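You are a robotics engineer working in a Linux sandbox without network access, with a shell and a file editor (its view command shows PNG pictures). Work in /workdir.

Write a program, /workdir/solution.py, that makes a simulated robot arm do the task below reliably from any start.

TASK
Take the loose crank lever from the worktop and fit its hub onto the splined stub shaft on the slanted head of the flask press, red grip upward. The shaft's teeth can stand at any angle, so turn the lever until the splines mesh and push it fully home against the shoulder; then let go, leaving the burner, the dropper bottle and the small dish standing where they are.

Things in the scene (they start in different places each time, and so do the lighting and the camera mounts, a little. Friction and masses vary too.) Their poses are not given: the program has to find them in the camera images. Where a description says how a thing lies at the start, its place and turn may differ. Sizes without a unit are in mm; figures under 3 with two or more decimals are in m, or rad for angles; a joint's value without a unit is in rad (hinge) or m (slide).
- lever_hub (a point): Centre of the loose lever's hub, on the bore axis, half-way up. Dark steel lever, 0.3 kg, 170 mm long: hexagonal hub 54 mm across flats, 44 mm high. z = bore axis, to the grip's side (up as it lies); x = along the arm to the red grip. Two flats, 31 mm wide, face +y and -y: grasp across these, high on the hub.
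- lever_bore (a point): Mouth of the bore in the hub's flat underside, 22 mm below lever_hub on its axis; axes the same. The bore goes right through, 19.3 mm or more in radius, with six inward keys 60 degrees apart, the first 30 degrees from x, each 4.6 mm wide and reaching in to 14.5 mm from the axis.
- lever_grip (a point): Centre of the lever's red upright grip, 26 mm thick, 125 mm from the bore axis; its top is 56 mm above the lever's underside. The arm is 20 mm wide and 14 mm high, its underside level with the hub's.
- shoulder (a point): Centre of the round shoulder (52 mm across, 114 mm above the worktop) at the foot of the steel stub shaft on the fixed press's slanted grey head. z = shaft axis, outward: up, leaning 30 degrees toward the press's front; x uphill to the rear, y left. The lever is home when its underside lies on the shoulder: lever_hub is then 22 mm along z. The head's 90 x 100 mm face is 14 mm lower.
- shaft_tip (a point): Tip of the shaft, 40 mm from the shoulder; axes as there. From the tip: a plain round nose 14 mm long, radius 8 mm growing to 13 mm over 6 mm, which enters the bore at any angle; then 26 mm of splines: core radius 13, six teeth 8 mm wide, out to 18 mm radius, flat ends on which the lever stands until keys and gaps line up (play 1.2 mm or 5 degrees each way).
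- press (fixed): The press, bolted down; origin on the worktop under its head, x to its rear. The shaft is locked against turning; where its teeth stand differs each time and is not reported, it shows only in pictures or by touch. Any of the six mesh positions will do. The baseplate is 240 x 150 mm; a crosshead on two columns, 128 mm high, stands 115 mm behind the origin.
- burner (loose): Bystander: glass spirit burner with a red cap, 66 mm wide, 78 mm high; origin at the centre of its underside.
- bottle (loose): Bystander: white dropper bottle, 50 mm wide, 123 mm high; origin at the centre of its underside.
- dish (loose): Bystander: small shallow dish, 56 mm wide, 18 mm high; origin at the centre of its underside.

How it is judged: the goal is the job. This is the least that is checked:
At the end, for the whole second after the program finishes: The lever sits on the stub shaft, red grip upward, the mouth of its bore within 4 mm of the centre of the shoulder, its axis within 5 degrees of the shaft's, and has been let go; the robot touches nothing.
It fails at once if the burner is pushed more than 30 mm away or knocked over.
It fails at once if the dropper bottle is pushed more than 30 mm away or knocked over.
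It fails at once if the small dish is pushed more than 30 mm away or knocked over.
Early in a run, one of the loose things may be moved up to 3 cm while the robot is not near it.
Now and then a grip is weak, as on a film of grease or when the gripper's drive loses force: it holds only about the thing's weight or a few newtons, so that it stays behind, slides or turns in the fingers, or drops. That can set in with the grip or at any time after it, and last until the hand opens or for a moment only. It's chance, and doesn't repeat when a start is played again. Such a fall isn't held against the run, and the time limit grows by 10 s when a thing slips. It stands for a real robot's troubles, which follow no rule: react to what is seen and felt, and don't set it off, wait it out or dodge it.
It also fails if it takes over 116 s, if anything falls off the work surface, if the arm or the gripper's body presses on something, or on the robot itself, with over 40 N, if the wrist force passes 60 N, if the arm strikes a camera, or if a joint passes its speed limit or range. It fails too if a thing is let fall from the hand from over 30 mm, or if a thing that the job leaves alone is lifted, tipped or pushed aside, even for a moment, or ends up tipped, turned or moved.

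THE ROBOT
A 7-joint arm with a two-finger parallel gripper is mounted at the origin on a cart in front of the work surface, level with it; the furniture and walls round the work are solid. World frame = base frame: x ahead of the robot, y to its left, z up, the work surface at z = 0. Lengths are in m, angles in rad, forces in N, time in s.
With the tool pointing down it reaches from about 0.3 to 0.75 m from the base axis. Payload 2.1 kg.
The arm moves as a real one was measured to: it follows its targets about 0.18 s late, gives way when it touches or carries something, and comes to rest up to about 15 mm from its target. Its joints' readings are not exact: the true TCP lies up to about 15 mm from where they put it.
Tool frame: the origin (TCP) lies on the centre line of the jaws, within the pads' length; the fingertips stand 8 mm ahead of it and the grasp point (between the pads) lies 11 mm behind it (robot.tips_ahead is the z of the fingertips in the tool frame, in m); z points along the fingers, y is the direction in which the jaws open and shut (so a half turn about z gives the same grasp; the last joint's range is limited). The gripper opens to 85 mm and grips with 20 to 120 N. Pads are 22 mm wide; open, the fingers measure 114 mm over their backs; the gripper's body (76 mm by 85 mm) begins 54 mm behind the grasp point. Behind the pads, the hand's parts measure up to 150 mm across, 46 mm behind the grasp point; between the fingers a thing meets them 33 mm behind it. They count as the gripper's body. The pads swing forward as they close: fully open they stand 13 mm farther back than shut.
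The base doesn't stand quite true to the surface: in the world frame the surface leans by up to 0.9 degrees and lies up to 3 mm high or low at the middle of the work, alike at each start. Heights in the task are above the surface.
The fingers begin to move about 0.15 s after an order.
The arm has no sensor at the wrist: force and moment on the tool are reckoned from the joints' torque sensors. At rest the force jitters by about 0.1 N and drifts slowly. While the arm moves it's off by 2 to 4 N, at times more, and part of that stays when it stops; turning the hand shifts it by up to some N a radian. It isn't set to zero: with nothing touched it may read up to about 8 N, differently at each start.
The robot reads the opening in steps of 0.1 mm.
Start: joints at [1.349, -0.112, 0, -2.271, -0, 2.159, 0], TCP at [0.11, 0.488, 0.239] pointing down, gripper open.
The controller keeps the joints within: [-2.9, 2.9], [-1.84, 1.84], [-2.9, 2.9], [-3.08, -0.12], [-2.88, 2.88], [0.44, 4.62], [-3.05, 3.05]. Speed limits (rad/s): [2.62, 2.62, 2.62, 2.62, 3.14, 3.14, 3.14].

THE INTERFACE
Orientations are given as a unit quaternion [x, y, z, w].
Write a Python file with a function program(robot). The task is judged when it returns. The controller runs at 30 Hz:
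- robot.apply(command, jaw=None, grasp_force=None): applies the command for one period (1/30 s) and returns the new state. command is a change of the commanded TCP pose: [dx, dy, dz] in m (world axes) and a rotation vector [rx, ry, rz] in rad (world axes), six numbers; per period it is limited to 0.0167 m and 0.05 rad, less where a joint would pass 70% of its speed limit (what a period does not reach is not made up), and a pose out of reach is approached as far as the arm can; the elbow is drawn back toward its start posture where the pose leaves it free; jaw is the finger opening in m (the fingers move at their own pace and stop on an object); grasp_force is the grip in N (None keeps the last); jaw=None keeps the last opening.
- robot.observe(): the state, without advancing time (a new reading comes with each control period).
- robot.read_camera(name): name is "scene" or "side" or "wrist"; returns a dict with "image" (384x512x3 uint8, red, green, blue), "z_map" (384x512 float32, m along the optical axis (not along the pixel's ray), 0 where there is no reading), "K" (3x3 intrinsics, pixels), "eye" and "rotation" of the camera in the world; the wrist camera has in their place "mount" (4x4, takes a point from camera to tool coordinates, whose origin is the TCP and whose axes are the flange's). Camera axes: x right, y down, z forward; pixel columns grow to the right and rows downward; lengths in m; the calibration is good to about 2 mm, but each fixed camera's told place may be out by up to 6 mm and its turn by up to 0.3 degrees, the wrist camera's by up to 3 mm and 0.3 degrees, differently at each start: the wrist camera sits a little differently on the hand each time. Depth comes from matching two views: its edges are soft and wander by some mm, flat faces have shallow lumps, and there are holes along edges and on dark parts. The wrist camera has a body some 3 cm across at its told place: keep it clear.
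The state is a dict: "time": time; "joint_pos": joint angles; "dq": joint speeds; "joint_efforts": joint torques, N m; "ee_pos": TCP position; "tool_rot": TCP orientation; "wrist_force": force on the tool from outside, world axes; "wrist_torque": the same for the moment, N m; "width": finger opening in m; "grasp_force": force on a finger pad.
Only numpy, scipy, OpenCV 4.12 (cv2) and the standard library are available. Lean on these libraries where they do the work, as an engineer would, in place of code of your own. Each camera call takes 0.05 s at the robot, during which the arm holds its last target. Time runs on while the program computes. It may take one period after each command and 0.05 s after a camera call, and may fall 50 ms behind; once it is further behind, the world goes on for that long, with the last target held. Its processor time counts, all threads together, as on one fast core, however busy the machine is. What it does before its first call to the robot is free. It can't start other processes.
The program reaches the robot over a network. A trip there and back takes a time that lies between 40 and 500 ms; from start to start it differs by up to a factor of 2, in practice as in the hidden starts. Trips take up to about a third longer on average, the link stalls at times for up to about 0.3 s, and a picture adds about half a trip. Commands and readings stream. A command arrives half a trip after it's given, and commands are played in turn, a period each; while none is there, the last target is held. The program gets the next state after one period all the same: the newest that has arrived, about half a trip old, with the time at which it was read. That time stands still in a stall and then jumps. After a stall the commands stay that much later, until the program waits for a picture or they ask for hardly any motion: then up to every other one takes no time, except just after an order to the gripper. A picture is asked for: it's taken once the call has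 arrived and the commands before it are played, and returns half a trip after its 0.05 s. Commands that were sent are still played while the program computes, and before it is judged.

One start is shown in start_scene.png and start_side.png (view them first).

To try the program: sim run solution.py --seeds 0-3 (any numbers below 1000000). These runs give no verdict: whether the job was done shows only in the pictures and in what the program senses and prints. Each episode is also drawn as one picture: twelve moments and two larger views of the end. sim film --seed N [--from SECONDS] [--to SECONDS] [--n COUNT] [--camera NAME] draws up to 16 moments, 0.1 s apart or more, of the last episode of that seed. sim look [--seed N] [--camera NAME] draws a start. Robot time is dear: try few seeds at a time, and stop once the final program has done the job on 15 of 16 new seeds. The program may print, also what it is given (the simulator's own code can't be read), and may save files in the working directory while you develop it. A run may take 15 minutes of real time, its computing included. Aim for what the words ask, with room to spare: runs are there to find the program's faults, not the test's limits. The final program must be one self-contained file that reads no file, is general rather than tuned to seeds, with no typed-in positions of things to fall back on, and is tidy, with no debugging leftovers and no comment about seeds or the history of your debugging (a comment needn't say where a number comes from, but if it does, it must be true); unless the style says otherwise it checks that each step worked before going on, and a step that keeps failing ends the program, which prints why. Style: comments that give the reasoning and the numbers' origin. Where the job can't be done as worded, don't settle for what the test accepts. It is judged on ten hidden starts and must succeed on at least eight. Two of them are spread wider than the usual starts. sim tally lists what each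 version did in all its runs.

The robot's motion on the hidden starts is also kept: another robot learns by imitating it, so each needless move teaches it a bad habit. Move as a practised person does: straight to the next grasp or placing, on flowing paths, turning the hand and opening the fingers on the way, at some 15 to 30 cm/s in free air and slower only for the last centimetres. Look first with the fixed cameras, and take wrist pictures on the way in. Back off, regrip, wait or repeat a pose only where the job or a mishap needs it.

View /workdir/start_scene.png

View /workdir/start_side.png

```bash
cd /workdir; ls -la; sim --help; sim run --help; sim look --help; sim film --help; nproc; python3 -c "import matplotlib; print(matplotlib.__version__)"; python3 --version
```

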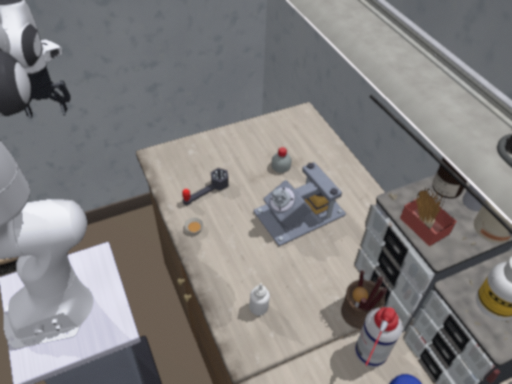

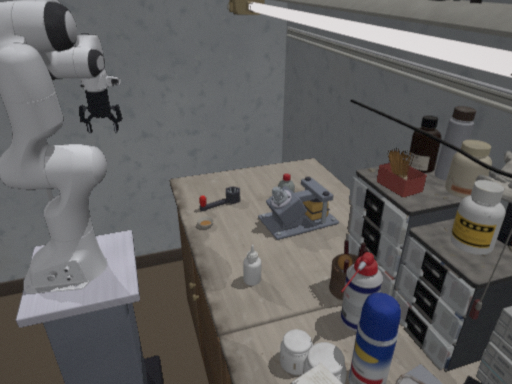

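```text
total 536
drwxr-xr-x  3 agent agent   4096 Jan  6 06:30 .
drwxr-xr-x 23 root  root    4096 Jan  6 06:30 ..
drwxr-xr-x  2 agent agent   4096 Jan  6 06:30 pics
-rw-r--r--  1 agent agent 242170 Jan  1  1970 start_scene.png
-rw-r--r--  1 agent agent 287889 Jan  1  1970 start_side.png
usage: sim [-h] {run,look,film,tally} ...

positional arguments:
  {run,look,film,tally}

options:
  -h, --help            show this help message and exit
usage: sim run [-h] [--seeds SEEDS] [--film] program

positional arguments:
  program

options:
  -h, --help     show this help message and exit
  --seeds SEEDS
  --film
usage: sim look [-h] [--seed SEED] [--camera CAMERA]

options:
  -h, --help       show this help message and exit
  --seed SEED
  --camera CAMERA
usage: sim film [-h] [--seed SEED] [--from START] [--to STOP] [--n N]
                [--camera CAMERA]

options:
  -h, --help       show this help message and exit
  --seed SEED
  --from START
  --to STOP
  --n N
  --camera CAMERA
4
Python 3.13.15
Traceback (most recent call last):
  File "<string>", line 1, in <module>
    import matplotlib; print(matplotlib.__version__)
    ^^^^^^^^^^^^^^^^^
ModuleNotFoundError: No module named 'matplotlib'
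```

```bash
cd /workdir; for s in 1 2 3; do sim look --seed $s; done; sim look --seed 1 --camera wrist; ls pics
mkdir -p data
cat > grab.py <<'E'
import numpy as np, pickle, time, os
def program(robot):
    d={}
    print([a for a in dir(robot) if not a.startswith('_')], robot.tips_ahead)
    s=robot.observe(); print(s)
    for n in ['scene','side','wrist']:
        d[n]=robot.read_camera(n); print(robot.observe()['time'])
        print({k:v for k,v in d[n].items() if k not in('image','z_map')})
    d['s']=robot.observe()
    k=len(os.listdir('data'))
    pickle.dump(d,open(f'data/g{k}.pkl','wb'))
E
sim run grab.py --seeds 0
```

```text
picture: /workdir/pics/look_1.png
picture: /workdir/pics/look_2.png
picture: /workdir/pics/look_3.png
picture: /workdir/pics/look_4.png
look_1.png
look_2.png
look_3.png
look_4.png
seed 0: ran (3.37 s)
  peaks (forces smoothed over 0.04 s; joint_speed as a share of its limit): {'wrist_N': 0.04, 'joint_speed': 0.0}
  printed:
    ['MotionError', 'apply', 'observe', 'read_camera', 'tips_ahead'] 0.008
    {'time': 0.0, 'joint_pos': array([ 1.34897217e+00, -1.12515291e-01,  5.34126032e-05, -2.26989224e+00,
           -2.22069209e-07,  2.15889083e+00,  5.23872883e-05]), 'dq': array([-1.35505151e-03,  3.70985680e-05, -1.06192480e-03,  6.61892257e-04,
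            8.35357079e-04,  1.52505537e-03, -3.31622037e-04]), 'joint_efforts': array([ 5.41249171e-01, -2.82342828e+01,  3.72762223e-01,  2.32950451e+01,
            9.78354560e-01,  1.95178532e+00,  1.39030995e-02]), 'ee_pos': array([0.11006427, 0.48813088, 0.24015718]), 'tool_rot': array([ 7.81027514e-01,  6.24496156e-01,  5.93097533e-04, -4.70323737e-04]), 'wrist_force': array([ 1.88100893,  2.3989663 , -3.9406776 ]), 'wrist_torque': array([ 0.31801049, -0.50120479, -0.15420108]), 'grasp_force': 0.0, 'width': 0.085377}
    0.4833
    {'K': array([[491.701798  ,   0.        , 248.32626649],
           [  0.        , 491.701798  , 194.01519583],
           [  0.        ,   0.        ,   1.        ]]), 'eye': array([ 0.16098505, -0.77624304,  1.15546649]), 'rotation': array([ 0.91166056, -0.21037677,  0.06238243, -0.34745513])}
    1.1667
    {'K': array([[394.81125361,   0.        , 251.31667228],
           [  0.        , 394.81125361, 188.90662003],
           [  0.        ,   0.        ,   1.        ]]), 'eye': array([ 0.20047525, -1.02689383,  0.74941168]), 'rotation': array([ 0.85021453, -0.14102504,  0.06546331, -0.50295303])}
    1.8
    {'K': array([[332.90302592,   0.        , 255.10450515],
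           [  0.        , 332.90302592, 195.79474993],
           [  0.        ,   0.        ,   1.        ]]), 'mount': array([[ 1.34751443e-04,  9.56972022e-01,  2.90180170e-01,
            -7.47613613e-02],
           [-9.99999905e-01,  2.49232323e-04, -3.57560374e-04,
            -2.04186756e-02],
           [-4.14497552e-04, -2.90180094e-01,  9.56971965e-01,
            -1.35214812e-01],
           [ 0.00000000e+00,  0.00000000e+00,  0.00000000e+00,
             1.00000000e+00]])}
1 run
```

```bash
cd /workdir; ls pics data; cat > v.py <<'E'
import pickle,cv2,numpy as np
d=pickle.load(open('data/g0.pkl','rb'))
rows=[]
for n in ['scene','side','wrist']:
    z=d[n]['z_map']; lo,hi=np.percentile(z[z>0],[2,90])
    c=cv2.applyColorMap(np.uint8(np.clip((z-lo)/(hi-lo),0,1)*255),cv2.COLORMAP_JET); c[z==0]=0
    rows.append(np.hstack([d[n]['image'][:,:,::-1],c]))
cv2.imwrite('t.png',np.vstack(rows))
cv2.imwrite('t2.png',np.hstack([cv2.imread(f'pics/look_{i}.png') for i in (1,2,3)]))
E
python3 v.py
```

View /workdir/t.png

View /workdir/t2.png

```text
data:
g0.pkl

pics:
look_1.png
look_2.png
look_3.png
look_4.png
```

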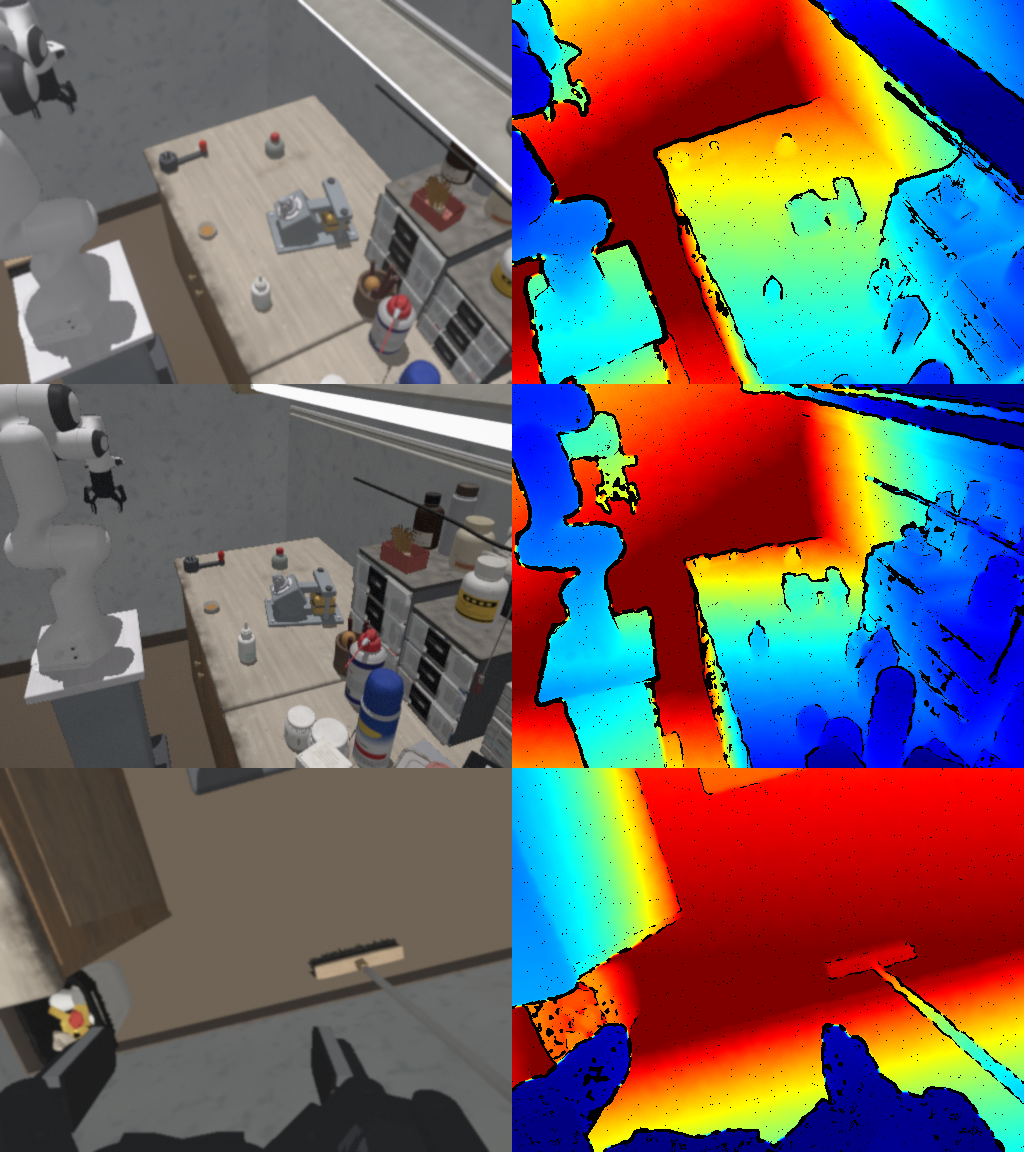

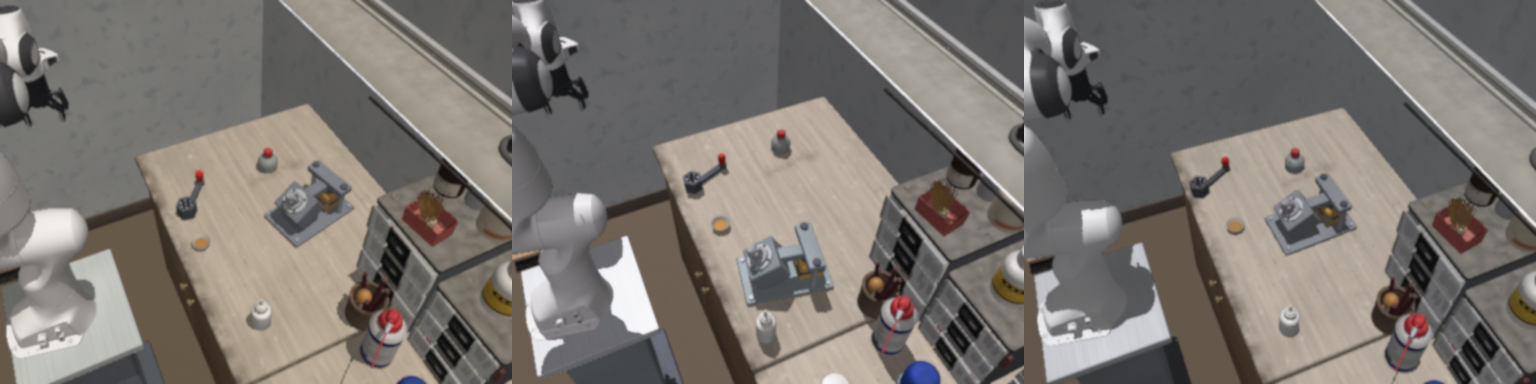

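```bash
cd /workdir; cat > util.py <<'E'
import pickle,cv2,numpy as np
from scipy.spatial.transform import Rotation as Ro
def cloud(c,s=None):
    z=c['z_map'];K=c['K'];v,u=np.mgrid[:384,:512]
    p=np.stack([(u-K[0,2])/K[0,0]*z,(v-K[1,2])/K[1,1]*z,z],-1)
    if 'eye' in c: R=Ro.from_quat(c['rotation']).as_matrix();t=c['eye']
    else:
        Rt=Ro.from_quat(s['tool_rot']).as_matrix();R=Rt@c['mount'][:3,:3];t=s['ee_pos']+Rt@c['mount'][:3,3]
    return p@R.T+t, z>0
def top(P,col,x0=.2,x1=1.0,y0=-.5,y1=.5,r=.002,zl=-.01,zh=.16):
    H=int((x1-x0)/r);W=int((y1-y0)/r)
    m=(P[:,0]>x0)&(P[:,0]<x1-r)&(P[:,1]>y0+r)&(P[:,1]<y1)&(P[:,2]<.35)&(P[:,2]>-.05)
    P=P[m];col=col[m];o=np.argsort(P[:,2]);P=P[o];col=col[o]
    i=np.clip(((x1-P[:,0])/r).astype(int),0,H-1);j=np.clip(((y1-P[:,1])/r).astype(int),0,W-1)
    a=np.zeros((H,W,3),np.uint8);b=a.copy();a[i,j]=col[:,::-1]
    b[i,j]=cv2.applyColorMap(np.uint8(np.clip((P[:,2]-zl)/(zh-zl),0,1)*255)[:,None],cv2.COLORMAP_JET)[:,0]
    return np.hstack([a,b])
E
python3 -c "
from util import *
d=pickle.load(open('data/g0.pkl','rb'));r=[]
for n in ['scene','side']:
    P,m=cloud(d[n]);r.append(top(P[m],d[n]['image'][m]))
cv2.imwrite('t.png',cv2.resize(np.vstack(r),None,fx=1.5,fy=1.5,interpolation=0))
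cv2.imwrite('t2.png',cv2.resize(d['scene']['image'][120:280,140:380,::-1],None,fx=5,fy=5,interpolation=2))
"
```

View /workdir/t.png

View /workdir/t2.png

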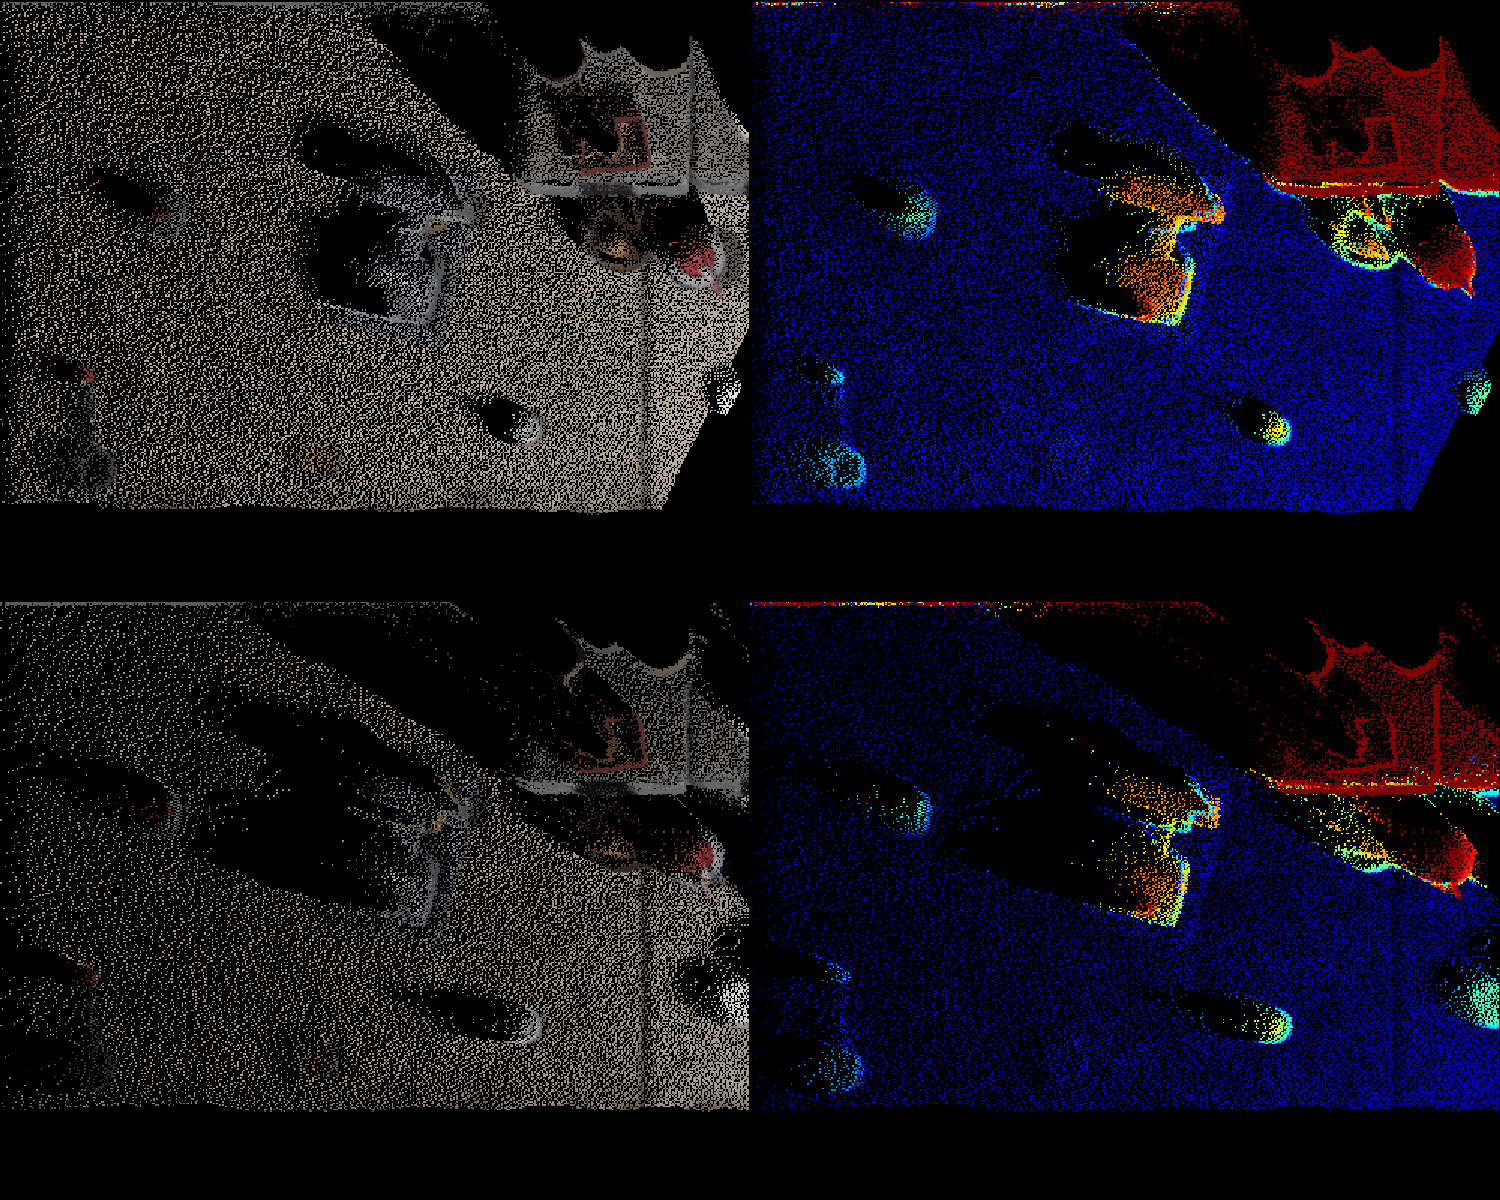

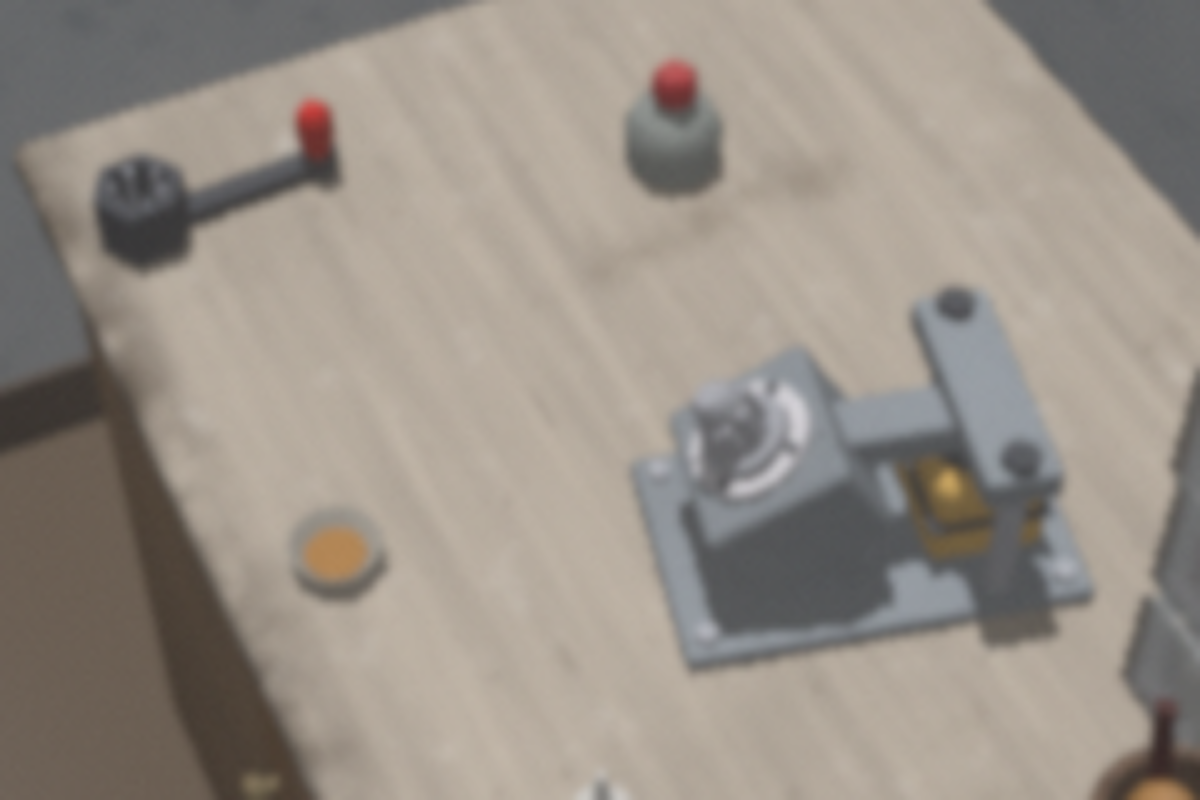

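```bash
cd /workdir; for s in $(seq 4 27); do sim look --seed $s >/dev/null; done; python3 -c "
import cv2,numpy as np
ims=[cv2.imread(f'pics/look_{i}.png')[80:384,110:430] for i in range(5,29)]
cv2.imwrite('t.png',np.vstack([np.hstack(ims[i*6:i*6+6]) for i in range(4)]))"; sim tally
```

View /workdir/t.png

```text
version 1, grab.py: 1 runs, on seeds 0; peak wrist force 0 N, highest fall 0 mm, largest shift of a thing to be left alone 0 mm
The program as it stands hasn't run.
```

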